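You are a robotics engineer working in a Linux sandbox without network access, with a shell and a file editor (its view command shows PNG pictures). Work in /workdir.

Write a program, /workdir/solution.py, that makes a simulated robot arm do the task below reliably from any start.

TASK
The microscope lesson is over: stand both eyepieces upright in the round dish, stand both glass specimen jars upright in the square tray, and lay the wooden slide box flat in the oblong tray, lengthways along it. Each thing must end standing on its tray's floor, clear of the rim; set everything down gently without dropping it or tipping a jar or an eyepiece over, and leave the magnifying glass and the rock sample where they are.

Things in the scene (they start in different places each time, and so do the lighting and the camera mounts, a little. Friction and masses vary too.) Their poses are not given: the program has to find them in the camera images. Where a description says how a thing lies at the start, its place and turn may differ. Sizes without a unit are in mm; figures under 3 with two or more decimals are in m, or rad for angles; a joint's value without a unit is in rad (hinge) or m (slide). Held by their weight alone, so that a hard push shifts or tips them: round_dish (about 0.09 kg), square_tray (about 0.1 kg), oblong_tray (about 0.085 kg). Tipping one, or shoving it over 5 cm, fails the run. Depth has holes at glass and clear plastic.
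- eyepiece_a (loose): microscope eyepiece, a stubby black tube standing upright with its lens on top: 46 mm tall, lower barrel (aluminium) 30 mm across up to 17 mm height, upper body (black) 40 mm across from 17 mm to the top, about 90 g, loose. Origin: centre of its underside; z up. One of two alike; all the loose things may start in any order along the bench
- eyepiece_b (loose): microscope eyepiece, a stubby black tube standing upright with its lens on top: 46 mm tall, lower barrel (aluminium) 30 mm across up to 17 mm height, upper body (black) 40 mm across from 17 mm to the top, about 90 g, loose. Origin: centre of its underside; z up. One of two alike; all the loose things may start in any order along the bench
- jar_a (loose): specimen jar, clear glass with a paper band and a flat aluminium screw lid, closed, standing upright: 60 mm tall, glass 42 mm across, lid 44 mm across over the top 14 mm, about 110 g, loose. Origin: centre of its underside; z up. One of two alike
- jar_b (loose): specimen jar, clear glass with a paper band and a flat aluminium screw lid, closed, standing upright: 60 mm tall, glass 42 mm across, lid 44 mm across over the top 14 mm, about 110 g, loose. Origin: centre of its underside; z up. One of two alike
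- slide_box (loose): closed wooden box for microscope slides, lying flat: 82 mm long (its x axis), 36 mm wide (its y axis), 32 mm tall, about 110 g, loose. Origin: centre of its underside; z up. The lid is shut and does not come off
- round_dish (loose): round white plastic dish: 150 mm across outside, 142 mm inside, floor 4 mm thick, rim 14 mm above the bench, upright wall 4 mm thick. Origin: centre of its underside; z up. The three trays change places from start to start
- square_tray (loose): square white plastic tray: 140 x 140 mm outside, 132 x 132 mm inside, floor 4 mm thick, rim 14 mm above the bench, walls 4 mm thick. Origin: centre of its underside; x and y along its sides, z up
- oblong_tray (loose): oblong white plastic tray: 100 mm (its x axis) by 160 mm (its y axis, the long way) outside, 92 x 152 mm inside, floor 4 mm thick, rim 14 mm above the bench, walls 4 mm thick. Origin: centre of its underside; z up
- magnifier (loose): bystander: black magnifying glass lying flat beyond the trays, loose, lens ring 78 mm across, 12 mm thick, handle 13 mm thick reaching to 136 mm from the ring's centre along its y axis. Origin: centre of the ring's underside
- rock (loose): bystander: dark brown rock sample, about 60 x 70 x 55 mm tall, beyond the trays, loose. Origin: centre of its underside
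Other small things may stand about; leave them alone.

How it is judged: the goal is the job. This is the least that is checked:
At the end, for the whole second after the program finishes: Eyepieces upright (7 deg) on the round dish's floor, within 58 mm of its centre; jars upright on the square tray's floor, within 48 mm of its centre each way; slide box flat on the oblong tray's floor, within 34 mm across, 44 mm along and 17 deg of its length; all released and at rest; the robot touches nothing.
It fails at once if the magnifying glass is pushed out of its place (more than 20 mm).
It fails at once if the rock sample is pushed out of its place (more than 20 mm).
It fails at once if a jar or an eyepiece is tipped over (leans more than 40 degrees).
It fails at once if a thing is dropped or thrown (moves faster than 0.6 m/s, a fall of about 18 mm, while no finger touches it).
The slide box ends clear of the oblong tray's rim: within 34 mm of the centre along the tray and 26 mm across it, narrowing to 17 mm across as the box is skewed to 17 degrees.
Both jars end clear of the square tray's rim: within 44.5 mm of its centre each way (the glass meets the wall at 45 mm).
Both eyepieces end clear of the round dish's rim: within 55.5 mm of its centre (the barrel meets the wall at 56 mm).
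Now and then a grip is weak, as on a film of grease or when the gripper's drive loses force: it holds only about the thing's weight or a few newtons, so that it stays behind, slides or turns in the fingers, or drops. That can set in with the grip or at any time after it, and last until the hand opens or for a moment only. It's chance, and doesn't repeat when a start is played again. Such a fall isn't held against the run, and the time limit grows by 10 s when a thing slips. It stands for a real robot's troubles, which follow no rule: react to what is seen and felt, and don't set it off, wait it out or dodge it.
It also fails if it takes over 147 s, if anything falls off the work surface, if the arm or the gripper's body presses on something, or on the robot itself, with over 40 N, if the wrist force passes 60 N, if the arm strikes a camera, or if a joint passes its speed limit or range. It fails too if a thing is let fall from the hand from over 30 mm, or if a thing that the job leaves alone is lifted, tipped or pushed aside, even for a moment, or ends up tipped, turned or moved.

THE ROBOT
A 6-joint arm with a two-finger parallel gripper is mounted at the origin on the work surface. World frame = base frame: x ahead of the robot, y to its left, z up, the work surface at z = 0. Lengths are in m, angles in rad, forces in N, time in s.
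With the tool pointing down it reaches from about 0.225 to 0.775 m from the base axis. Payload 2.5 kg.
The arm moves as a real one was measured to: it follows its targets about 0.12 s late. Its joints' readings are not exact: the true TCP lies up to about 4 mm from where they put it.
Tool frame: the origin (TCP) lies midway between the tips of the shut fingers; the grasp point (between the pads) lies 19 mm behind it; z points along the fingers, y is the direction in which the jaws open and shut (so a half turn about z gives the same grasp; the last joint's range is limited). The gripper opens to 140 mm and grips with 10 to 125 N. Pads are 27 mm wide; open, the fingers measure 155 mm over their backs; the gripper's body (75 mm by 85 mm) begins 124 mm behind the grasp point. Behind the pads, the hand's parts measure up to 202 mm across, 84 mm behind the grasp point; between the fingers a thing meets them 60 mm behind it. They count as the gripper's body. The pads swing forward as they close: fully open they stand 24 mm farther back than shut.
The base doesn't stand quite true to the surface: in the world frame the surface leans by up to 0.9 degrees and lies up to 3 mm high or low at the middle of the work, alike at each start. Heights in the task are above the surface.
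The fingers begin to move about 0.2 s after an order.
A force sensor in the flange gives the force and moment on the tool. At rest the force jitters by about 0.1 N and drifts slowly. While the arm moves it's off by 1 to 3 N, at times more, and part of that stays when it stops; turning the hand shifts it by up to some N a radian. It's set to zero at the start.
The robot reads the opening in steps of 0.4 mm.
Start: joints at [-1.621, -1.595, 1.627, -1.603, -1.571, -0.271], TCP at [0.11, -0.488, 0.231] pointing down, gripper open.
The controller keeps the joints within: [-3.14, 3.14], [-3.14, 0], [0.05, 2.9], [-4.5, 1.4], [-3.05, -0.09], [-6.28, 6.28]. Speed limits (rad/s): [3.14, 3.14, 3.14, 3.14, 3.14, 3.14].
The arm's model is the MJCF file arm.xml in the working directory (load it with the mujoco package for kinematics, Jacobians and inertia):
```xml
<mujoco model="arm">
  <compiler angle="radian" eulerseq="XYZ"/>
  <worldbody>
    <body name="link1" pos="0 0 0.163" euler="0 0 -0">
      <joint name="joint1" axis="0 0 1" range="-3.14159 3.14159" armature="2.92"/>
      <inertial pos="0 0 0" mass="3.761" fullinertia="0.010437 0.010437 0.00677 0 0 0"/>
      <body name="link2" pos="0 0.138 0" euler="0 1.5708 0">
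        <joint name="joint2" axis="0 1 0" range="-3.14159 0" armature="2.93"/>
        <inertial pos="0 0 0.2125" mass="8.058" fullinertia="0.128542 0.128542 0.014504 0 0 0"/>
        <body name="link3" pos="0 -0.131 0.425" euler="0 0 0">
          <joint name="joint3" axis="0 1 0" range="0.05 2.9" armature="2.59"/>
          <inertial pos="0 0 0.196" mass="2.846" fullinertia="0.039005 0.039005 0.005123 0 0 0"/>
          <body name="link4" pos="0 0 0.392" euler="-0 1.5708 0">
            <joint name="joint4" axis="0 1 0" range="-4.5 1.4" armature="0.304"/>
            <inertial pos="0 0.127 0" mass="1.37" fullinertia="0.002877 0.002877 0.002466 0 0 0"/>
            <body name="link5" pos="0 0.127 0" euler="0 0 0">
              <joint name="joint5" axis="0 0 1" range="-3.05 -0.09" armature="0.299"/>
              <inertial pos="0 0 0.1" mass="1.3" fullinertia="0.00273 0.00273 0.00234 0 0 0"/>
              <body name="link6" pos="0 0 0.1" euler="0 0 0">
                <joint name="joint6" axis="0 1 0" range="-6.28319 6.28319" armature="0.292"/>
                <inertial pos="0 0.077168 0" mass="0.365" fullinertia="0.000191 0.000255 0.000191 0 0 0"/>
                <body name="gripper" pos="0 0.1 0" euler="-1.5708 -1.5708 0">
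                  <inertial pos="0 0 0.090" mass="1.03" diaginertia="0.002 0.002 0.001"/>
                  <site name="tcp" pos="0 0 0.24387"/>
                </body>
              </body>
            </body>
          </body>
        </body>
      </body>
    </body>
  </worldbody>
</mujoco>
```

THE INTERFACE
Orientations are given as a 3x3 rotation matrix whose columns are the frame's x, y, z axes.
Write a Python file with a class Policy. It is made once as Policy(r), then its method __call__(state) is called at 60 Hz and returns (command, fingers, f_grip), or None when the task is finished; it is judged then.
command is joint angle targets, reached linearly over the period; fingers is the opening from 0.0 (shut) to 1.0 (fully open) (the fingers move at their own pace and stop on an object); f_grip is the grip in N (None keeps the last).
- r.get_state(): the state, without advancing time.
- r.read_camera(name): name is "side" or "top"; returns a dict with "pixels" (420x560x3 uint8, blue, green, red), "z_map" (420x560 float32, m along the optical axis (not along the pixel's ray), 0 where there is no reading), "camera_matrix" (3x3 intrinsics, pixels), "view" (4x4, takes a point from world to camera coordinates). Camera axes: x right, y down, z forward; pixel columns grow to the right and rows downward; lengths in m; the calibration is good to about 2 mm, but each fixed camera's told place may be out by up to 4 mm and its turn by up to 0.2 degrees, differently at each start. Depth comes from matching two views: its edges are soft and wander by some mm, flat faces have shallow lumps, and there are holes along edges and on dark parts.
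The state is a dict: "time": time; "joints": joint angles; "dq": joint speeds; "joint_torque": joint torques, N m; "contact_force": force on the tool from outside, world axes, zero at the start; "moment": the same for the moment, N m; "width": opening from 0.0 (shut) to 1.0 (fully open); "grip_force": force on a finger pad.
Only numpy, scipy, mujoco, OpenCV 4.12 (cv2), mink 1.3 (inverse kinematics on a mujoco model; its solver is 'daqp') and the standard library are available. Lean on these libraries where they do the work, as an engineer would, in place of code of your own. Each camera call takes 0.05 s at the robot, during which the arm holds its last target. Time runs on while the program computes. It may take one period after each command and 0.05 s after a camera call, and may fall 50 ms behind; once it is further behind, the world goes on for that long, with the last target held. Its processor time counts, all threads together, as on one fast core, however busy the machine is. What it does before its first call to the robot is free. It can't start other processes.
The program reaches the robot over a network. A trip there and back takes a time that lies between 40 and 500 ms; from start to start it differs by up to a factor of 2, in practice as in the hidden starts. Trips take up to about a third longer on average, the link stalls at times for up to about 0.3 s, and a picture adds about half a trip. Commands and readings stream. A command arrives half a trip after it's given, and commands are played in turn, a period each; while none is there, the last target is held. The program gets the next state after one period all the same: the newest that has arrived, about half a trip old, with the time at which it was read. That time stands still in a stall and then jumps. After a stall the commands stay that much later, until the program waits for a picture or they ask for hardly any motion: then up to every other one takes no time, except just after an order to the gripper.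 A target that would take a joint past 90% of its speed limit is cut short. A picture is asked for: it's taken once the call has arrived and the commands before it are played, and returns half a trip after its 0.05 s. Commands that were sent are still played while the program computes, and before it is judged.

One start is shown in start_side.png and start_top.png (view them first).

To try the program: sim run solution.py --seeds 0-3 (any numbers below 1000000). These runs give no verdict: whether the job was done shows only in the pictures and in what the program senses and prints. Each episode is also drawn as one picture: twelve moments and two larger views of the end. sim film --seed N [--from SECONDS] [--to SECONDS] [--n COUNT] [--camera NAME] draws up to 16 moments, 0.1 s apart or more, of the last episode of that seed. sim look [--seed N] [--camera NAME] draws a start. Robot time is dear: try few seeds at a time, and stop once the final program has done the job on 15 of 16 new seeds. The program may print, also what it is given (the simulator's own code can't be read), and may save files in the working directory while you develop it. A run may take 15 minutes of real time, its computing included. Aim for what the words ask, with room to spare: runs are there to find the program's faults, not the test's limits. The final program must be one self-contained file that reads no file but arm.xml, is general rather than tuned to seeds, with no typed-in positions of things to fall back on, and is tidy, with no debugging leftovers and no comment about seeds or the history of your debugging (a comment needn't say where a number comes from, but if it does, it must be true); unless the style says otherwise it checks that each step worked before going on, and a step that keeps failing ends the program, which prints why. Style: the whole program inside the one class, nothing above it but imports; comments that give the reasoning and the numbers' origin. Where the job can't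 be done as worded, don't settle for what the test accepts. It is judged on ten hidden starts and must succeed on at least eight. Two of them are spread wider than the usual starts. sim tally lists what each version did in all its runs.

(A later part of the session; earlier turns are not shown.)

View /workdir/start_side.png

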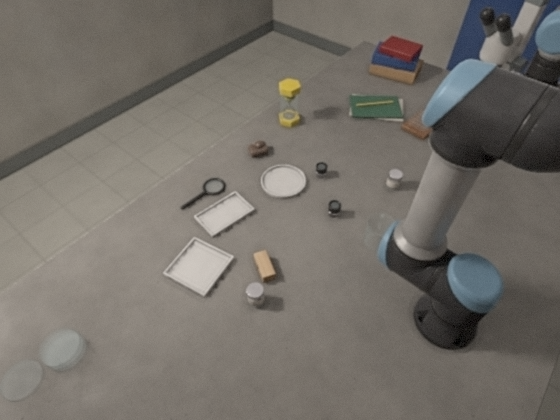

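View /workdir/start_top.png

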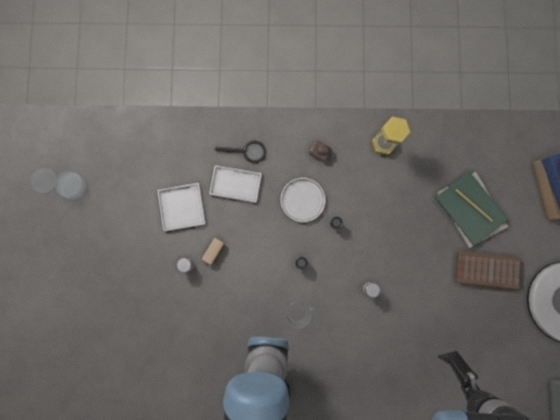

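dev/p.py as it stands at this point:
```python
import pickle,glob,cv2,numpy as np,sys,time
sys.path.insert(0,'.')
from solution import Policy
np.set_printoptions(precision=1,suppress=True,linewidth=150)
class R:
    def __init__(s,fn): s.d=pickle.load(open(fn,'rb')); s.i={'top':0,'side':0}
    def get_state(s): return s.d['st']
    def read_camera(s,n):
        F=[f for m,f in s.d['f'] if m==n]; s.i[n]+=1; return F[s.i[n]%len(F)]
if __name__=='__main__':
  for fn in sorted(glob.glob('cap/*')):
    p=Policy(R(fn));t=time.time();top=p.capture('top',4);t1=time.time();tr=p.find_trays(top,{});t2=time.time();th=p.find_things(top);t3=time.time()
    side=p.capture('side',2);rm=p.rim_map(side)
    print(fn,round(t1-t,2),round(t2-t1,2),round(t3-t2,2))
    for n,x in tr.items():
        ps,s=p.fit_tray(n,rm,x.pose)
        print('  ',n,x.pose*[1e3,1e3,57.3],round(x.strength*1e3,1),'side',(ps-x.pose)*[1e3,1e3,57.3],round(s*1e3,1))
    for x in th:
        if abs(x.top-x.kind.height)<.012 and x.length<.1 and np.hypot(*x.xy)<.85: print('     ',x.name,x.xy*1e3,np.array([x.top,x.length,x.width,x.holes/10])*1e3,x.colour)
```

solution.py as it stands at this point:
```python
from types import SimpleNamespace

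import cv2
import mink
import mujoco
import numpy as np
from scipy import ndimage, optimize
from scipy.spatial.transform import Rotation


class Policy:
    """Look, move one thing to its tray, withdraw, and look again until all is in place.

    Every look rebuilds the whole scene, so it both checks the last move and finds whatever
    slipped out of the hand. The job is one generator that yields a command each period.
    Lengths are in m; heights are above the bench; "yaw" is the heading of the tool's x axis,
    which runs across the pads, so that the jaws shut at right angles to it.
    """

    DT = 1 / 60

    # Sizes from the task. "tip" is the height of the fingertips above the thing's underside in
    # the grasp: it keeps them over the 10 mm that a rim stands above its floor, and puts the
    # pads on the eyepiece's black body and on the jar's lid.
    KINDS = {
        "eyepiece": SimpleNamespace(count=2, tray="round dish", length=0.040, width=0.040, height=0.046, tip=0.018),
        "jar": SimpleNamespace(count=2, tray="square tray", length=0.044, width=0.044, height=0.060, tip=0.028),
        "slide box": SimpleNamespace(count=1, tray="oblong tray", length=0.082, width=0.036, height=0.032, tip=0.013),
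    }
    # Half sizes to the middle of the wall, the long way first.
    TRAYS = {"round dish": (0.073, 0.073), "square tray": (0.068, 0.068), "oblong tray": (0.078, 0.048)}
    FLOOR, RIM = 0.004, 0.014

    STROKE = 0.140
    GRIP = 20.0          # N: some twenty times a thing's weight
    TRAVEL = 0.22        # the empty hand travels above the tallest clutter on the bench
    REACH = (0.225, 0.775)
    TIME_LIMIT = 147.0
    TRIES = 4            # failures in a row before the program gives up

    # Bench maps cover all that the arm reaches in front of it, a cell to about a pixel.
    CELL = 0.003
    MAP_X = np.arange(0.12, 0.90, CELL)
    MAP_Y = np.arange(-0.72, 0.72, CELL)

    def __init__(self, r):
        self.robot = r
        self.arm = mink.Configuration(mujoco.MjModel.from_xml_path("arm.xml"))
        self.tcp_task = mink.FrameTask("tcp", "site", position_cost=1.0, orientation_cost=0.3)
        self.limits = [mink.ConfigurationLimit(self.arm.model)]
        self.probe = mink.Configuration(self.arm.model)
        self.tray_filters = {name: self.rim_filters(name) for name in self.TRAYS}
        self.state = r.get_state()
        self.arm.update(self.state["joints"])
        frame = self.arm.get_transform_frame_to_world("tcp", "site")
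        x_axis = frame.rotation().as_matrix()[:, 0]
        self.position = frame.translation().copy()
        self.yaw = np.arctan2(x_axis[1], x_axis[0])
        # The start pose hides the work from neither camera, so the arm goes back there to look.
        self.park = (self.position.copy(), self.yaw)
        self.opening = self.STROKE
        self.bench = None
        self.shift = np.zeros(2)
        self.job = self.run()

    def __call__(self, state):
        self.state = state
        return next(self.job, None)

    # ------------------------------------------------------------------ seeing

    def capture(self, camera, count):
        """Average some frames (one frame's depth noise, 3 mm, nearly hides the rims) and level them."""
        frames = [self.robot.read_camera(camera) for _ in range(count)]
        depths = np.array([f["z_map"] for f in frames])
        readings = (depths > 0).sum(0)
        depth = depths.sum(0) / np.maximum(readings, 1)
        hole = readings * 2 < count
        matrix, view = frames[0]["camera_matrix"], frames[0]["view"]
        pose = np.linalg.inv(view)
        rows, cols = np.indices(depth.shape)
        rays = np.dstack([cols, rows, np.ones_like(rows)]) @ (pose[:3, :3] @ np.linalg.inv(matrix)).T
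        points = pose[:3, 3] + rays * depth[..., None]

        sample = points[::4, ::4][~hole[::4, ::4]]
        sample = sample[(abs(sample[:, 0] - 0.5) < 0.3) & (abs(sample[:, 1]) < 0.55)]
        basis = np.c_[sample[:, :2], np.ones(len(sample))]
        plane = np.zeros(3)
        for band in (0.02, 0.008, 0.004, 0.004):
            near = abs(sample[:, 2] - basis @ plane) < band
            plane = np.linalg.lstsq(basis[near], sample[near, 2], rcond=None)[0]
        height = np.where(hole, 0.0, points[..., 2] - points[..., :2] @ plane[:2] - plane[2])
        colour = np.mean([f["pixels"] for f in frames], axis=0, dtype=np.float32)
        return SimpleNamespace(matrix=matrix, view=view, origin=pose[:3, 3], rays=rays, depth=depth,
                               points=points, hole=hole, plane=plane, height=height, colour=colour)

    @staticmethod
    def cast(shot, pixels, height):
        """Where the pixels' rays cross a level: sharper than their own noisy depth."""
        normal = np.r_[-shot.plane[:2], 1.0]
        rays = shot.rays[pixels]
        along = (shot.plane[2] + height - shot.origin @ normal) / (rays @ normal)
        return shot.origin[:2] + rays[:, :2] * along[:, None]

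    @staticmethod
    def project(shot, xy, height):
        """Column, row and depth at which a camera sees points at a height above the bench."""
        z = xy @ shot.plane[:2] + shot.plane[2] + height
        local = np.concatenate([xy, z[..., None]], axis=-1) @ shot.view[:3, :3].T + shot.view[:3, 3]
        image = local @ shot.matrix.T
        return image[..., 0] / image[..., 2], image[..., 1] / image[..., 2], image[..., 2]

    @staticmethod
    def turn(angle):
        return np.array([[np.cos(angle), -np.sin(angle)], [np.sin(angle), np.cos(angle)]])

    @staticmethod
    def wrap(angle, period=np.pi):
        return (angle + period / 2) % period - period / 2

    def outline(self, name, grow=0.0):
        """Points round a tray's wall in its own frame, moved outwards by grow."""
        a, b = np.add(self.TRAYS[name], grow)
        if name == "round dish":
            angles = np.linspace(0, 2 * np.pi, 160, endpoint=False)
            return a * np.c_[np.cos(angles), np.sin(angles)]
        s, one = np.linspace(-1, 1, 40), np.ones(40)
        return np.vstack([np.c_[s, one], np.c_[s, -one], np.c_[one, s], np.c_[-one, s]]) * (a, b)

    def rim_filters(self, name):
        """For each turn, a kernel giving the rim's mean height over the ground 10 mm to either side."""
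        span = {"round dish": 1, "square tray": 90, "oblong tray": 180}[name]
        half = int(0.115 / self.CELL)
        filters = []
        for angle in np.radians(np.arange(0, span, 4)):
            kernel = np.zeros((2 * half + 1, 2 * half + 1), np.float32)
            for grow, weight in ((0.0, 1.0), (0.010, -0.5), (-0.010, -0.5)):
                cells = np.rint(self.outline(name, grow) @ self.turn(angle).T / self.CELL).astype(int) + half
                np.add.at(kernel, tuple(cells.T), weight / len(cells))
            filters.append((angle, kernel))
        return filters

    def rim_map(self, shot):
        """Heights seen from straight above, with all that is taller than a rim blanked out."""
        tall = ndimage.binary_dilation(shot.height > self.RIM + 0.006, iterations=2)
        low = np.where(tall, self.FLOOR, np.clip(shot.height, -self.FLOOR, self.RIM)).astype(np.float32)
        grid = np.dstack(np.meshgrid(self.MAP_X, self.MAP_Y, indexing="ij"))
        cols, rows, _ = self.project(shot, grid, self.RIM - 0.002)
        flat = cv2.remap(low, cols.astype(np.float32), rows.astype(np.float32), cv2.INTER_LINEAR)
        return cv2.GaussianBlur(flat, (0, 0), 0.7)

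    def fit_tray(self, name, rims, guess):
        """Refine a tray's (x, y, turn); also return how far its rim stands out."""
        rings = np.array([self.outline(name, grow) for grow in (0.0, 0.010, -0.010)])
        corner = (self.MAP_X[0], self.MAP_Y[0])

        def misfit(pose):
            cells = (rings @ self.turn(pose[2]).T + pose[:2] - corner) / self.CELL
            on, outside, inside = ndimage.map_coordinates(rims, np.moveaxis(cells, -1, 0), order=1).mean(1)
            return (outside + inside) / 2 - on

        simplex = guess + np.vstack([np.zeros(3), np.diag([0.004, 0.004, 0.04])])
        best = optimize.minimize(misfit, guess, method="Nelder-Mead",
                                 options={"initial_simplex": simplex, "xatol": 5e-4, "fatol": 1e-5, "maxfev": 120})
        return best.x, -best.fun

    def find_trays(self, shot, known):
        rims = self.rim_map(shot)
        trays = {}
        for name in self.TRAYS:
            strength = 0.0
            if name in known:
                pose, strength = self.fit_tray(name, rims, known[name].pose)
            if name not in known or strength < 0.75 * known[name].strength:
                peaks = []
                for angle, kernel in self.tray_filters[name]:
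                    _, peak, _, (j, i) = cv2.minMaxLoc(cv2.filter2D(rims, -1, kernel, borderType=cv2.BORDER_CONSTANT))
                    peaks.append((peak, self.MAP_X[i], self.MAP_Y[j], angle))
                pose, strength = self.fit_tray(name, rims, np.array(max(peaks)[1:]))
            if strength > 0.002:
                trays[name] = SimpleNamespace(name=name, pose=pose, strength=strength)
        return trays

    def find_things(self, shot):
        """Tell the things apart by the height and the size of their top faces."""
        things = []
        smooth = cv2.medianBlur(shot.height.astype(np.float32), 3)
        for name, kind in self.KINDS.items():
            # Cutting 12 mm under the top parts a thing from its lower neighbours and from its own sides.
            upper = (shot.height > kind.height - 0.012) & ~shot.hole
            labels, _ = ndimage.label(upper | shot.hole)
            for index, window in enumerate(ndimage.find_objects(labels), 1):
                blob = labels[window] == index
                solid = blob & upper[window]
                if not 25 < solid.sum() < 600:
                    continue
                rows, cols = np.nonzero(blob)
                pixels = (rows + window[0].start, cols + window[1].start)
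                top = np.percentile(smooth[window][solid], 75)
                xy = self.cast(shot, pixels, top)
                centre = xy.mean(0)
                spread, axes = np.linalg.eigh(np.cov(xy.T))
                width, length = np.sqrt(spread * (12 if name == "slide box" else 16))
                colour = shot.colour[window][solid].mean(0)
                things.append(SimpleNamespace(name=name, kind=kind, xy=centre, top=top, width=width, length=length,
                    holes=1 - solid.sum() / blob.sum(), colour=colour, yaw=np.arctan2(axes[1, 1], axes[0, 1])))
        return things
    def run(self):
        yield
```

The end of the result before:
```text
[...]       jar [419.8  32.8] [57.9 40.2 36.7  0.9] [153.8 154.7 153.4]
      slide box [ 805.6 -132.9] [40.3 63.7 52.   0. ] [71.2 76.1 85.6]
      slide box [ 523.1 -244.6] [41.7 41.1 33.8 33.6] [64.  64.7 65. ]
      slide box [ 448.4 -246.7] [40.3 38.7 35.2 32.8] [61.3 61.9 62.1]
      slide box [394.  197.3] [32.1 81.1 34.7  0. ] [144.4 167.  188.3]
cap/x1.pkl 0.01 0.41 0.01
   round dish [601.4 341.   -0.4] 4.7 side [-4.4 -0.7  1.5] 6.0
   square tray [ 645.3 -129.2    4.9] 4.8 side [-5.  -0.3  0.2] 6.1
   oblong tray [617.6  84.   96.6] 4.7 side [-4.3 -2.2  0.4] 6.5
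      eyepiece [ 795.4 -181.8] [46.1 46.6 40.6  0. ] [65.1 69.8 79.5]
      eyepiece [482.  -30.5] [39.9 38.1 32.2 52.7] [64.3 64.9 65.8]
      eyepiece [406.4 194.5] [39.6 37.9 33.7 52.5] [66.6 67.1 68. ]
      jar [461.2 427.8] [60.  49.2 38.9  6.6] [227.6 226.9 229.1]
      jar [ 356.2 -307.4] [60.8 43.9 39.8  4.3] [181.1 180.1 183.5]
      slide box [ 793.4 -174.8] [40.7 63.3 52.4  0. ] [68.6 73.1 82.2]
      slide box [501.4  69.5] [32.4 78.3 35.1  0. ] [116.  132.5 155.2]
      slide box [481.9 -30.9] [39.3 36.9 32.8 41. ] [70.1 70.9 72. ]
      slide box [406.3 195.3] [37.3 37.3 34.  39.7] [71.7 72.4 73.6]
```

```bash
cd /workdir; python - <<'E'
s=open('solution.py').read()
s=s[:s.index('    def find_things')]
s+='''    def blobs(self, shot, level, with_holes):
        """Patches higher than level, each with the height, centre, size and heading of its top."""
        upper = (shot.height > level) & ~shot.hole
        labels, _ = ndimage.label(ndimage.binary_fill_holes(upper) if not with_holes else upper | shot.hole)
        for index, window in enumerate(ndimage.find_objects(labels), 1):
            rows, cols = np.nonzero(labels[window] == index)
            pixels = (rows + window[0].start, cols + window[1].start)
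            solid = upper[pixels]
            if not 25 < solid.sum() < 600:
                continue
            top = np.percentile(shot.height[pixels][solid], 70)
            xy = self.cast(shot, pixels, top)
            spread, axes = np.linalg.eigh(np.cov(xy.T))
            # An even strip of size s has the variance s^2 / 12 (a disc reads 13% small).
            width, length = np.sqrt(12 * spread)
            blue, _, red = shot.colour[pixels][solid].mean(0)
            yield SimpleNamespace(pixels=pixels, top=top, xy=xy.mean(0), width=width, length=length,
                                  yaw=np.arctan2(axes[1, 1], axes[0, 1]), holes=1 - solid.mean(), warmth=red / blue)

    def find_things(self, shot):
        """Tell the things by their tops; each kind is cut just under its top, away from lower neighbours."""
        things = []

        def add(name, xy, blob):
            if xy[0] > self.MAP_X[0] and np.linalg.norm(xy) < self.REACH[1] + 0.03:
                things.append(SimpleNamespace(name=name, kind=self.KINDS[name], xy=xy + self.shift,
                                              yaw=blob.yaw, top=blob.top))

        # A jar's lid is a plain disc; the rock, about as tall, is wider, lumpy and brown.
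        for b in self.blobs(shot, 0.049, False):
            if 0.055 < b.top < 0.078 and 0.026 < b.width and b.length < 0.046 and b.holes < 0.15:
                add("jar", b.xy, b)
        # An eyepiece is a ring round its lens, which reads as a hole. So thin a ring reads 5 mm low.
        for b in self.blobs(shot, 0.028, True):
            if 0.032 < b.top < 0.056 and 0.025 < b.width and b.length < 0.048 and 0.18 < b.holes < 0.7:
                lens = self.cast(shot, b.pixels, b.top + 0.005)[shot.hole[b.pixels]]
                middle = lens[np.linalg.norm(lens - np.median(lens, axis=0), axis=1) < 0.017]
                if len(middle) > 0.6 * len(lens):
                    add("eyepiece", middle.mean(0), b)
        for b in self.blobs(shot, 0.023, False):
            if 0.027 < b.top < 0.048 and 0.027 < b.width < 0.046 and 0.072 < b.length < 0.095 and b.warmth > 1.1:
                add("slide box", b.xy, b)
        return things

    def footprint(self, thing):
        """Points round the edge of a thing's top."""
        half = np.array([thing.kind.length, thing.kind.width]) / 2
        ring = np.c_[np.cos(np.arange(40) * np.pi / 20), np.sin(np.arange(40) * np.pi / 20)]
        if thing.name == "slide box":
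            ring /= abs(ring).max(1, keepdims=True)
        edge = thing.xy + (ring * half) @ self.turn(thing.yaw).T
        return np.c_[edge, np.full(len(edge), max(thing.top, thing.kind.height))]

    def find_clutter(self, top, side, things, trays):
        """Points (x, y, height) on everything but the loose things of the job."""
        arm = ndimage.binary_dilation(top.height > self.TRAVEL - 0.02, iterations=5)
        solid = (cv2.medianBlur(top.height.astype(np.float32), 3) > 0.008) & ~top.hole & ~arm
        clouds = [np.c_[top.points[solid][:, :2], top.height[solid]]]
        # Glass gives no depth: it may be anywhere along a blind ray that the side camera can't see through.
        blind = top.hole & ~arm
        for level in np.arange(0.02, 0.11, 0.02):
            xy = self.cast(top, blind, level)
            cols, rows, depth = self.project(side, xy + 2 * self.shift, level)
            pixels = (np.clip(rows, 0, side.hole.shape[0] - 1).astype(int),
                      np.clip(cols, 0, side.hole.shape[1] - 1).astype(int))
            hidden = side.hole[pixels] | (side.depth[pixels] < depth + 0.005)
            clouds.append(np.c_[xy[hidden], np.full(hidden.sum(), level)])
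        cloud = np.vstack(clouds)
        cloud[:, :2] += self.shift
        cloud = cloud[(cloud[:, 0] > self.MAP_X[0]) & (np.linalg.norm(cloud[:, :2], axis=1) < self.REACH[1] + 0.12)]
        for thing in things:
            local = (cloud[:, :2] - thing.xy) @ self.turn(thing.yaw)
            own = (abs(local) < np.array([thing.kind.length, thing.kind.width]) / 2 + 0.012).all(1)
            cloud = cloud[~own]
        rims = []
        for tray in trays.values():
            cloud = cloud[(self.room(tray, cloud[:, :2]) < -0.012) | (cloud[:, 2] > self.RIM + 0.008)]
            rims.append(np.c_[self.outline(tray.name) @ self.turn(tray.yaw).T + tray.xy, np.full(160, self.RIM)])
        return np.vstack([cloud, *rims])

    def look(self):
        """Rebuild the scene from both cameras."""
        top, side = self.capture("top", 4), self.capture("side", 2)
        self.trays = self.find_trays(top, self.trays)
        if self.bench is None and len(self.trays) == len(self.TRAYS):
            # The cameras' told poses err independently, so the truth is likeliest midway between them.
            rims = self.rim_map(side)
            apart = [self.fit_tray(t.name, rims, t.pose)[0][:2] - t.pose[:2] for t in self.trays.values()]
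            self.shift = np.median(apart, axis=0) / 2
            self.bench = (top.plane + side.plane) / 2
        for tray in self.trays.values():
            tray.xy, tray.yaw = tray.pose[:2] + self.shift, tray.pose[2]
        self.things = self.find_things(top)
        self.clutter = self.find_clutter(top, side, self.things, self.trays)

    # ------------------------------------------------------------------ planning

    def room(self, tray, xy):
        """Distance from points to the inside of a tray's wall, negative beyond it."""
        local = (xy - tray.xy) @ self.turn(tray.yaw)
        inner = np.array(self.TRAYS[tray.name]) - 0.002
        if tray.name == "round dish":
            return inner[0] - np.linalg.norm(local, axis=-1)
        return (inner - abs(local)).min(-1)

    def in_place(self, thing):
        """Whether a thing stands in its tray with more room than the cameras' error (8 mm is ample)."""
        tray = self.trays[thing.kind.tray]
        if self.room(tray, self.footprint(thing)[:, :2]).min() < 0.008:
            return False
        if thing.name == "slide box":
            return abs(self.wrap(thing.yaw - tray.yaw)) < np.radians(8)
        # One that fell into the middle has to make way for its twin.
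        twins_in = all(self.room(tray, t.xy) > thing.kind.width / 2 for t in self.things if t.name == thing.name)
        return twins_in or np.linalg.norm(thing.xy - tray.xy) > 0.018

    def obstacles(self, moved):
        return np.vstack([self.clutter] + [self.footprint(t) for t in self.things if t is not moved])

    @staticmethod
    def hand_boxes(opening):
        """The hand as boxes: half size along the tool's x and y, and underside above the fingertips.

        The pads (27 mm wide, 7.5 mm thick), the widest part (202 mm) and the body are the task's
        figures; the two boxes between them allow for the fingers' links spreading towards the knuckles.
        """
        back = opening / 2 + 0.0075
        return np.array([[0.0135, back, 0.0], [0.018, back + 0.014, 0.030], [0.020, back + 0.030, 0.060],
                         [0.020, 0.101, 0.085], [0.043, 0.043, 0.140]])

    def box_gaps(self, boxes, xy, yaw, cloud):
        """Level distance from each box (rows) to each point (columns)."""
        local = abs((cloud[:, :2] - xy) @ self.turn(yaw))
        return np.linalg.norm(np.maximum(local - boxes[:, None, :2], 0), axis=-1)

    def clearance(self, xy, yaw, tip, opening, cloud):
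        """Least level gap round the hand with its tips at a height, counted up to 25 mm."""
        boxes = self.hand_boxes(opening)
        cloud = cloud[np.linalg.norm(cloud[:, :2] - xy, axis=1) < 0.13]
        reaches = cloud[:, 2] + 0.003 > tip + boxes[:, 2:]
        return self.box_gaps(boxes, xy, yaw, cloud)[reaches].min(initial=0.025)

    def plan_grasp(self, thing):
        """The yaw and opening with most room: the play beside the thing counts like the gap to others."""
        cloud = self.obstacles(thing)
        tip = thing.kind.tip + self.ground(thing.xy)
        radial = np.arctan2(thing.xy[1], thing.xy[0])
        yaws = [thing.yaw] if thing.name == "slide box" else radial + np.radians(np.arange(-90, 90, 7.5))
        options = []
        for yaw in yaws:
            for play in (0.018, 0.014, 0.010):
                opening = thing.kind.width + 2 * play
                gap = self.clearance(thing.xy, yaw, tip, opening, cloud)
                score = min(gap, play) + 0.2 * gap - 0.0005 * abs(self.wrap(yaw - radial))
                options.append(SimpleNamespace(score=score, gap=gap, yaw=yaw, opening=opening, tip=tip))
        return max(options, key=lambda o: o.score)

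    def ground(self, xy):
        """Height of what a thing at xy stands on."""
        return self.FLOOR if any(self.room(t, xy) > 0 for t in self.trays.values()) else 0.0

    def plan_spot(self, thing, grasp):
        """Where in its tray, and at what yaw, to set a thing down."""
        tray, kind = self.trays[thing.kind.tray], thing.kind
        cloud = self.obstacles(thing)
        if thing.name == "slide box":
            spots, yaws = [tray.xy], [tray.yaw]
        else:
            # Opposite spots 60 to 65 mm apart share the spare room evenly between the walls and the pair.
            step, radius = (np.pi / 2, 0.0325) if thing.name == "jar" else (np.pi / 6, 0.031)
            angles = tray.yaw + np.pi / 4 + np.arange(0, 2 * np.pi - 0.01, step)
            spots = [tray.xy + k * radius * np.array([np.cos(a), np.sin(a)]) for a in angles for k in (1.0, 1.15, 1.3)]
            yaws = grasp.yaw + np.radians(np.arange(-90, 90, 15))
        twins = [t for t in self.things if t.name == thing.name and t is not thing]
        standing = cloud[cloud[:, 2] > self.RIM + 0.008]
        options = []
        for xy in spots:
            if np.linalg.norm(xy) > self.REACH[1]:
                continue
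            around = np.linalg.norm(standing[:, :2] - xy, axis=1).min(initial=1.0)
            spare = min(around, self.room(tray, xy)) - kind.width / 2
            # The first of a pair takes the side away from its twin, which then needn't pass over it.
            away = sum(np.linalg.norm(xy - t.xy) - np.linalg.norm(tray.xy - t.xy) for t in twins)
            for yaw in yaws:
                gap = self.clearance(xy, yaw, kind.tip + self.FLOOR, kind.width + 2 * self.RELEASE, cloud)
                score = min(spare, gap + 0.004) + 0.5 * spare + 0.1 * gap + 0.02 * away
                options.append(SimpleNamespace(score=score - 0.0005 * abs(self.wrap(yaw - grasp.yaw)),
                                               gap=min(gap, spare), xy=xy, yaw=yaw))
        return max(options, key=lambda o: o.score, default=None)

    def plan_carry(self, thing, grasp, spot):
        """The curve, and the height of the tips, for the carry.

        Glass is carried low and round other things rather than over them, so that a slip does least
        harm; yet the tips stay a thing's height over the rims, so that one that has slid can't catch.
        """
        kind, cloud = thing.kind, self.obstacles(thing)
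        boxes = np.vstack([[kind.length / 2, kind.width / 2, -kind.height], self.hand_boxes(kind.width)])
        chord = spot.xy - thing.xy
        across = self.turn(np.pi / 2) @ chord / max(np.linalg.norm(chord), 1e-6)
        s = np.linspace(0, 1, 31)[:, None]
        swing = self.wrap(spot.yaw - grasp.yaw)
        options = []
        for bow in (0.0, 0.04, -0.04, 0.08, -0.08, 0.13, -0.13, 0.19, -0.19):
            path = thing.xy + s * chord + 4 * s * (1 - s) * bow * across
            radii = np.linalg.norm(path, axis=1)
            if bow and (radii.min() < self.REACH[0] + 0.05 or radii.max() > self.REACH[1] - 0.02):
                continue
            tip, over = self.RIM + kind.height, 0
            for xy, part in zip(path, s[:, 0]):
                near = cloud[np.linalg.norm(cloud[:, :2] - xy, axis=1) < 0.125]
                close = self.box_gaps(boxes, xy, grasp.yaw + part * swing, near) < 0.013
                tip = (near[:, 2] - boxes[:, 2:])[close].max(initial=tip)
                over += close[0].any()
            length = np.linalg.norm(np.diff(path, axis=0), axis=1).sum()
            cost = length * (1 + 2 * over / len(path)) + 10 * tip
            options.append(SimpleNamespace(cost=cost, path=path, length=length, swing=swing, tip=tip + 0.006))
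        return min(options, key=lambda o: o.cost)

    def choose(self, waiting):
        """The next move: one with room for the hand at both ends, since each move frees more room."""
        moves = []
        for thing in waiting:
            grasp = self.plan_grasp(thing)
            spot = self.plan_spot(thing, grasp)
            if spot is not None and min(grasp.gap, spot.gap) > 0.002:
                # Things near the trays go first, which clears the way for those behind them.
                distance = np.linalg.norm(spot.xy - thing.xy)
                moves.append((min(grasp.gap, spot.gap, 0.012) - 0.005 * distance, thing, grasp, spot))
        return max(moves, key=lambda m: m[0])[1:] if moves else None

    # ------------------------------------------------------------------ moving

    def world(self, xy, height):
        return np.r_[xy, xy @ self.bench[:2] + self.bench[2] + height]

    def command(self):
        return self.arm.q.copy(), self.opening / self.STROKE, self.GRIP

    def aim(self, position, yaw):
        """The command that puts the tool, pointing down, at a pose."""
        self.position, self.yaw = position, yaw
        rotation = Rotation.from_euler("ZX", [yaw, np.pi]).as_matrix()
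        self.tcp_task.set_target(mink.SE3.from_rotation_and_translation(mink.SO3.from_matrix(rotation), position))
        for _ in range(2):
            velocity = mink.solve_ik(self.arm, [self.tcp_task], self.DT, "daqp", damping=1e-6, limits=self.limits)
            self.arm.integrate_inplace(velocity, self.DT)
        return self.command()

    def measured(self):
        self.probe.update(self.state["joints"])
        return self.probe.get_transform_frame_to_world("tcp", "site").translation()

    def ramp(self, duration):
        """Progress from 0 to 1 with least jerk; its peak rate is 1.875 times the mean."""
        s = np.linspace(0, 1, int(duration / self.DT) + 2)[1:]
        return s ** 3 * (10 - 15 * s + 6 * s * s)

    def wait(self, done, timeout):
        """Hold still until done() has been true for 0.1 s; return whether it came to that."""
        streak = 0
        for _ in range(int(timeout / self.DT)):
            yield self.command()
            streak = streak + 1 if done() else 0
            if streak >= 6:
                return True
        return False

    def settle(self):
        """Wait for the readings to catch up, however late the link and the arm are."""
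        return (yield from self.wait(lambda: np.linalg.norm(self.measured() - self.position) < 0.001, 1.5))

    def travel(self, position, yaw):
        """Swing the empty hand round the base, at under 2 rad/s in any joint."""
        def polar(p):
            return np.array([np.linalg.norm(p[:2]), np.arctan2(p[1], p[0]), p[2]])

        start, start_yaw = polar(self.position), self.yaw
        change = polar(position) - start
        # The last joint makes up the difference between the yaw and the base's swing.
        wrist = start_yaw - start[1] - (self.park[1] - polar(self.park[0])[1])
        twist = self.wrap(wrist + yaw - start_yaw - change[1]) - wrist
        duration = max(0.7, 1.1 * abs(change[1]), abs(twist), 3.5 * np.hypot(change[0], change[2]))
        for s in self.ramp(duration):
            radius, bearing, z = start + s * change
            yield self.aim(np.array([radius * np.cos(bearing), radius * np.sin(bearing), z]),
                           start_yaw + s * (change[1] + twist))

    def rise_to(self, height, speed, stop=lambda: False):
        """Move straight up or down at a mean speed; return False if stop() cut it short."""
        start = self.position
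        change = self.world(start[:2], height) - start
        for s in self.ramp(0.3 + abs(change[2]) / speed):
            if stop():
                return False
            yield self.aim(start + s * change, self.yaw)
        return True

    def jaws(self):
        return self.state["width"] * self.STROKE

    def open_to(self, opening):
        self.opening = opening
        return (yield from self.wait(lambda: abs(self.jaws() - opening) < 0.003, 2.5))

    def holds(self, kind):
        return abs(self.jaws() - kind.width) < 0.007

    def push(self):
        return self.state["contact_force"][2]

    def pick(self, thing, grasp):
        """Close on a thing; return what went wrong, if anything."""
        self.opening = grasp.opening
        yield from self.travel(self.world(thing.xy, self.TRAVEL), grasp.yaw)
        yield from self.rise_to(thing.top + 0.025, 0.25)
        yield from self.settle()
        # In motion the force reads up to 3 N off, so 8 N is a finger landing on something.
        rest = self.push()
        if not (yield from self.rise_to(grasp.tip, 0.07, lambda: self.push() - rest > 8.0)):
            return "a finger met something on the way down"
        yield from self.settle()
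        # Ordering the jaws shut only a little past the thing's size lets them meet it gently.
        self.opening = thing.kind.width - 0.014
        yield from self.wait(lambda: self.jaws() < thing.kind.width - 0.01
                             or (self.state["grip_force"] > 0.5 * self.GRIP and self.holds(thing.kind)), 2.0)
        return None if self.holds(thing.kind) else "the jaws didn't close on it"

    def carry(self, thing, route):
        """Lift and carry, watching the jaws, which fall shut when the thing is gone."""
        def lost():
            return not self.holds(thing.kind)

        if not (yield from self.rise_to(route.tip, 0.08, lost)):
            return "it slipped in the lift"
        start_yaw, knots = self.yaw, np.linspace(0, 1, len(route.path))
        curve = interpolate.CubicSpline(knots, route.path)
        for s in self.ramp(max(0.5 + route.length / 0.15, abs(route.swing))):
            if lost():
                return "it slipped on the way"
            yield self.aim(self.world(curve(s), route.tip), start_yaw + s * route.swing)
        if not (yield from self.rise_to(self.RIM + thing.kind.height, 0.08, lost)):
            return "it slipped over the tray"
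        return None

    def set_down(self, thing):
        """Sink until the floor is felt, which is early if the thing has slid in the fingers."""
        yield from self.settle()
        lowest = self.world(self.position[:2], self.FLOOR + thing.kind.tip - 0.010)[2]
        forces, speed = [], 0.0
        while self.position[2] > lowest:
            if not self.holds(thing.kind):
                return "it slipped over the tray"
            forces.append(self.push())
            # The reading drifts as the arm moves, so the touch is judged against the last second or so.
            if forces[-1] - np.median(forces[-70:]) > 4.0:
                yield self.aim(np.r_[self.position[:2], self.measured()[2]], self.yaw)
                return None
            speed = min(speed + 0.1 * self.DT, 0.015)
            yield self.aim(self.position - (0, 0, speed * self.DT), self.yaw)
        return None

    def move(self, thing, grasp, spot):
        """One try at putting a thing in its tray, ending at the park pose; return what went wrong."""
        route = self.plan_carry(thing, grasp, spot)
        trouble = yield from self.pick(thing, grasp)
        if not trouble:
            trouble = (yield from self.carry(thing, route)) or (yield from self.set_down(thing))
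        if not (yield from self.open_to(max(self.opening, thing.kind.width + 2 * self.RELEASE))):
            trouble = "the jaws didn't open"
        yield from self.rise_to(self.TRAVEL, 0.2)
        yield from self.travel(*self.park)
        yield from self.settle()
        return trouble

    # ------------------------------------------------------------------ the job

    def run(self):
        failures, best, trouble = 0, -1, None
        while True:
            self.look()
            missing = [name for name in self.TRAYS if name not in self.trays]
            waiting = [] if missing else [t for t in self.things if not self.in_place(t)]
            placed = 0 if missing else len(self.things) - len(waiting)
            missing += [name for name, kind in self.KINDS.items()
                        if sum(t.name == name for t in self.things) != kind.count]
            if not missing and not waiting:
                print("Done: all five things are seen in their trays.")
                return
            failures = 0 if placed > best else failures + 1
            best = max(best, placed)
            if failures >= self.TRIES:
                print(f"Giving up after {failures} tries without progress: {trouble}.")
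                return
            move = self.choose(waiting)
            if move is None:
                trouble = "no room for the hand" if waiting else "can't find the " + ", ".join(missing)
                yield self.command()
                continue
            trouble = yield from self.move(*move)
            if trouble:
                print(f"{move[0].name}: {trouble}; looking again.")
            trouble = f"{move[0].name}: {trouble or 'not seen in its tray after the move'}"
'''
s=s.replace("import ndimage, optimize","import interpolate, ndimage, optimize").replace("        self.bench = None\n","        self.bench = None\n        self.trays = {}\n").replace("    TRAVEL =","    RELEASE = 0.010      # how far each pad backs off to let go\n    TRAVEL =")
open('solution.py','w').write(s)
E
cat > dev/p2.py <<'E'
import sys;sys.path.insert(0,'dev')
from p import *
ims=[]
for fn in sorted(glob.glob(sys.argv[1] if len(sys.argv)>1 else 'cap/*')):
    p=Policy(R(fn));t=time.time();p.look();t1=time.time();m=p.choose(p.things);t2=time.time()
    print(fn,round(t1-t,2),round(t2-t1,2),p.shift*1e3,len(p.clutter),[x.name[0] for x in p.things])
    im=np.zeros((420,620,3),'u1');px=lambda xy:(int(310-xy[1]*550),int((.9-xy[0])*550))
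    C=p.obstacles(None);C=C[np.argsort(C[:,2])];col=cv2.applyColorMap(np.clip(C[:,2]/.12*255,0,255).astype('u1')[:,None],cv2.COLORMAP_TURBO)[:,0]
    for c,k in zip(C,col): cv2.circle(im,px(c),1,k.tolist(),-1)
    for th in p.things:
        g=p.plan_grasp(th);s=p.plan_spot(th,g);t=time.time();r=p.plan_carry(th,g,s)
        print('    ',th.name,np.array([g.gap,g.opening,s.gap,r.tip,r.length,time.time()-t])*1e3)
        cv2.polylines(im,[np.array([px(x) for x in r.path])],False,(255,255,255))
        for xy,y in((th.xy,g.yaw),(s.xy,s.yaw)):
            d=p.turn(y)@[0,.04];cv2.line(im,px(xy-d),px(xy+d),(0,255,0))
    ims.append(im)
cv2.imwrite('dev/d.png',np.vstack([np.hstack(ims[k:k+3]) for k in range(0,12,3)]))
E
python dev/p2.py
```

View /workdir/dev/d.png

```text
cap/s11.pkl 0.77 0.7 [4.4 0.5] 9464 ['j', 'j', 'e', 'e', 's']
     jar [ 25.   80.   21.   80.  536.5  99.5]
     jar [ 25.   80.   21.   80.  234.9 109.8]
     eyepiece [ 25.   76.   20.   66.  624.8 118.1]
     eyepiece [ 25.   76.   20.   66.  126.8  91.5]
     slide box [ 25.   72.   25.   52.  624.9 105.5]
cap/s12.pkl 0.68 0.58 [ 0.7 -0. ] 10034 ['j', 'j', 'e', 'e', 's']
     jar [ 25.   80.   21.   80.  171.1 133.7]
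     jar [ 25.   80.   21.   98.  704.7 100.8]
     eyepiece [ 25.   76.   20.   98.  579.  124.2]
     eyepiece [ 25.   76.   20.   66.  155.7 116.5]
     slide box [ 25.   72.   25.   52.  140.8 113.9]
cap/s13.pkl 0.66 0.63 [-4.4 -1.5] 9503 ['j', 'j', 'e', 'e', 's']
     jar [ 25.   80.   21.   80.  571.5 105.8]
     jar [ 25.   80.   21.   80.  215.3 115.3]
     eyepiece [ 25.   76.   20.   66.  258.1 112.1]
     eyepiece [ 25.   76.   20.   66.  313.6  90.8]
     slide box [ 25.   72.   25.   52.  168.3  74.3]
cap/s14.pkl 0.62 0.67 [1.7 0.1] 9862 ['j', 'j', 'e', 'e', 's']
     jar [ 25.   80.   21.   80.  484.3 102.8]
     jar [ 20.8  80.   21.   95.9 403.6  81.6]
     eyepiece [ 25.   76.   20.   66.  347.6  92.6]
     eyepiece [ 25.   76.   20.   66.  493.  100.4]
     slide box [ 25.   72.   25.   52.  424.2  94.4]
cap/s15.pkl 0.61 0.57 [-0.8  0. ] 9645 ['j', 'j', 'e', 'e', 's']
     jar [ 25.   80.   21.   80.  255.4 111.4]
     jar [ 25.   80.   21.   80.  533.9  97.6]
     eyepiece [ 25.   76.   20.   66.  423.8  86.2]
     eyepiece [ 25.   76.   20.   66.  221.2 111.8]
     slide box [ 25.   72.   25.   52.  305.  105.7]
cap/s16.pkl 0.6 0.52 [4.3 0. ] 9220 ['j', 'j', 'e', 'e', 's']
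     jar [ 25.   80.   21.   80.  321.  100.7]
     jar [ 25.   80.   21.   80.  384.4  95.8]
     eyepiece [ 25.   76.   20.   66.3 721.8 100.6]
     eyepiece [ 25.   76.   20.   66.  253.6 119.8]
     slide box [ 25.   72.   25.   52.  572.6 122.4]
cap/s2.pkl 0.76 0.68 [1.  1.9] 9305 ['j', 'j', 'e', 'e', 's']
     jar [ 25.   80.   21.   80.  235.7 121.3]
     jar [ 25.   80.   21.   80.  223.6 121. ]
     eyepiece [ 18.9  76.   20.   68.8 149.2  92.6]
     eyepiece [ 25.   76.   20.   66.  192.7 117.4]
     slide box [ 25.   72.   25.   52.  539.4 121.5]
cap/s4.pkl 0.73 0.67 [ 0.4 -2.6] 9196 ['j', 'j', 'e', 'e', 's']
     jar [ 24.7  80.   21.   80.  273.6 105.3]
     jar [ 25.   80.   21.   80.  457.2 105.7]
     eyepiece [ 25.   76.   20.   66.  276.5 116. ]
     eyepiece [ 25.   76.   20.   66.7 279.3 104.7]
     slide box [ 25.   72.   25.   52.  271.7 117.1]
cap/s6.pkl 0.72 0.65 [2.5 1.5] 9553 ['j', 'j', 'e', 'e', 's']
     jar [ 25.   80.   21.   80.  567.8 114.2]
     jar [ 25.   80.   21.   80.  311.4 111. ]
     eyepiece [ 25.   76.   20.   66.  241.1 101.5]
     eyepiece [ 25.   76.   20.   66.  130.1  99. ]
     slide box [ 25.   72.   25.   52.  619.4 100.7]
cap/s8.pkl 0.56 0.52 [-0.4  0.6] 9349 ['j', 'j', 'e', 'e', 's']
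     jar [ 25.   80.   21.   80.  238.   97.2]
     jar [ 25.   80.   21.   80.  582.2 108.4]
     eyepiece [ 25.   76.   20.   66.  274.2 102.1]
     eyepiece [ 25.   76.   20.   66.  555.7 100.5]
     slide box [ 25.   72.   25.   52.  249.5  84.7]
cap/x0.pkl 0.63 0.56 [ 3.7 -4.1] 9401 ['j', 'j', 'e', 'e', 's']
     jar [ 20.9  80.   21.   95.3 702.6  88.3]
     jar [ 25.   80.   21.   80.  174.6 103.1]
     eyepiece [ 25.   76.   20.   66.  254.8  91.3]
     eyepiece [ 25.   76.   20.   66.  313.5  89.6]
     slide box [ 25.   72.   25.   52.  195.  104.8]
cap/x1.pkl 0.75 0.68 [-2.2 -0.3] 9771 ['j', 'j', 'e', 'e', 's']
     jar [ 20.8  80.   21.  100.3 578.9 113.6]
     jar [ 25.   80.   21.   80.  395.3 119.7]
     eyepiece [ 25.   76.   20.   84.3 457.2 126.8]
     eyepiece [ 25.   76.   20.   66.  268.8 118.7]
     slide box [ 23.6  72.   25.   52.  117.  128.6]
```

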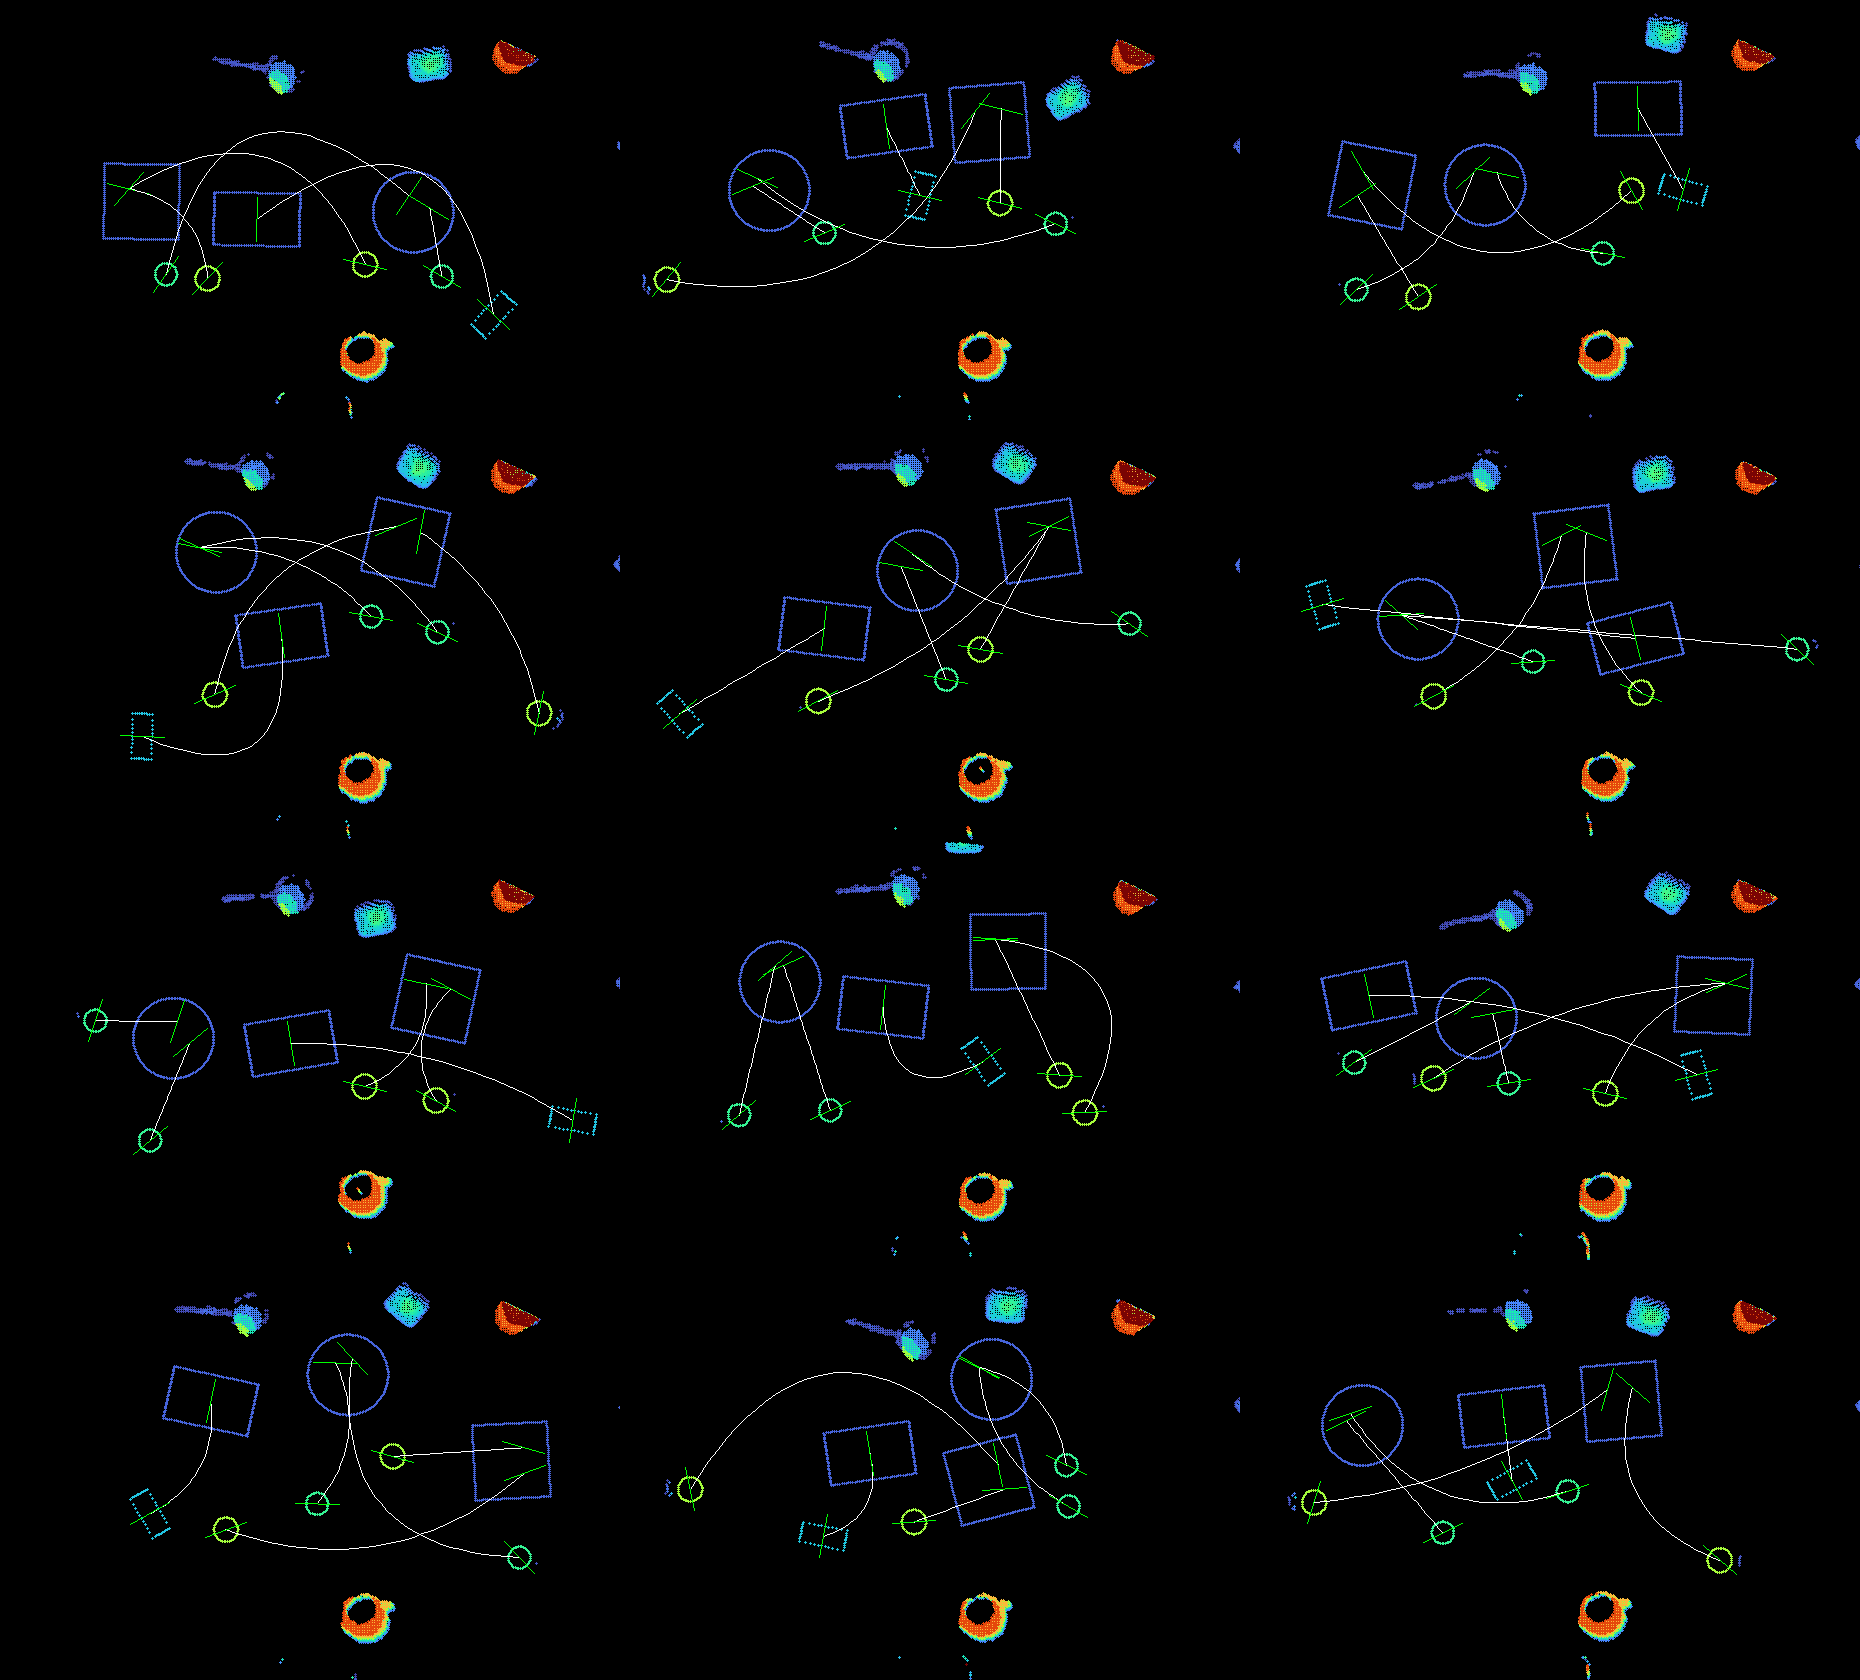

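```bash
cd /workdir; sed -i 's/self.REACH\[1\] + 0.12)/self.REACH[1] + 0.15)/' solution.py; mkdir -p logs; cat > dev/wrap.txt <<'E'

import pickle, os, time, sys
Base = Policy
class Rec:
    def __init__(s, r): s.r=r; s.f=[]
    def get_state(s): return s.r.get_state()
    def read_camera(s,n):
        f=s.r.read_camera(n); s.f.append((n,f)); return f
class Policy(Base):
    def __init__(s, r):
        s.tag='%d_%d'%(time.time()%100000,os.getpid()); print('TAG',s.tag); s.log=[]; s.n=0; s.last=None; s.st0=r.get_state()
        Base.__init__(s, Rec(r))
    def dump(s): pickle.dump(s.log,open('/workdir/logs/%s.log'%s.tag,'wb'))
    def __call__(s, st):
        c=Base.__call__(s,st)
        g=s.job;ph=[]
        while g is not None and hasattr(g,'gi_code'): ph.append(g.gi_code.co_name); g=g.gi_yieldfrom
        s.log.append((st['time'],'/'.join(ph[2:]),*s.position,*s.measured(),*st['contact_force'],st['width']*140,st['grip_force'],s.opening*1e3,*st['moment']))
        if c is None or len(s.log)%300==0: s.dump()
        return c
    def look(s):
        s.robot.f=[]; Base.look(s)
        pickle.dump({'st':s.st0,'f':s.robot.f},open('/workdir/logs/%s_%d.pkl'%(s.tag,s.n),'wb')); s.n+=1
        if s.n==1: print('shift',(s.shift*1e3).round(1),'bench',(s.bench*1e3).round(1))
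        else:
            mv=max(np.linalg.norm(s.trays[k].xy-s.t0[k]) for k in s.trays)
            if mv>.003: print('  TRAY MOVED',round(mv*1e3,1))
        s.t0={k:t.xy for k,t in s.trays.items()}
        if s.last:
            th,g,sp=s.last; c=[t for t in s.things if t.name==th.name]
            if c:
                t=min(c,key=lambda t:np.linalg.norm(t.xy-sp.xy))
                print('  t=%.1f %s err(pad,jaw)'%(s.state['time'],th.name),((t.xy-sp.xy)@s.turn(sp.yaw)*1e3).round(1),'top %.0f'%(t.top*1e3),'gaps %.0f %.0f'%(g.gap*1e3,sp.gap*1e3),s.note,''.join(t.name[0] for t in s.things))
        s.last=None
    def move(s,*m):
        s.last=m; s.note=''
        return (yield from Base.move(s,*m))
    def set_down(s,th,*a):
        r=yield from Base.set_down(s,th,*a)
        s.note='touch %.1f'%((s.position[2]-s.world(s.position[:2],s.FLOOR+th.kind.tip)[2])*1e3)
        return r
E
cat > dev/go.sh <<'E'
cd /workdir; cat solution.py dev/wrap.txt > dev/logged.py; sim run dev/logged.py --seeds $1
E
time sh dev/go.sh 0; python -c "import matplotlib"
```

```text
seed 0: ran (98.47 s, 3.08 s of it while the program computed)
  peaks (forces smoothed over 0.04 s; joint_speed as a share of its limit): {'wrist_N': 32.66, 'joint_speed': 0.58}
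  printed:
    TAG 14588_5853
    shift [-2.2 -0.5] bench [-2.5 -3.9 -2.6]
      t=14.7 slide box err(pad,jaw) [1.5 0.8] top 36 gaps 24 25 touch 0.3 jjees
    eyepiece: it slipped in the lift; looking again.
      t=25.3 eyepiece err(pad,jaw) [-260.1  -66.9] top 42 gaps 25 20  jjees
      t=42.8 eyepiece err(pad,jaw) [-0.6  4. ] top 45 gaps 25 20 touch -5.9 jjees
      t=58.7 jar err(pad,jaw) [-1.3  5. ] top 65 gaps 25 21 touch 0.4 jjees
      t=75.6 eyepiece err(pad,jaw) [3.  3.4] top 46 gaps 25 20 touch -0.2 jjees
      t=96.2 jar err(pad,jaw) [ 6.7 -4.8] top 64 gaps 21 20 touch 1.2 jjees
    Done: all five things are seen in their trays.
seed 0 drawn, picture: /workdir/pics/film_13_0.png
1 run

real	2m28.484s
user	0m0.038s
sys	0m0.010s
Traceback (most recent call last):
  File "<string>", line 1, in <module>
    import matplotlib
ModuleNotFoundError: No module named 'matplotlib'
```

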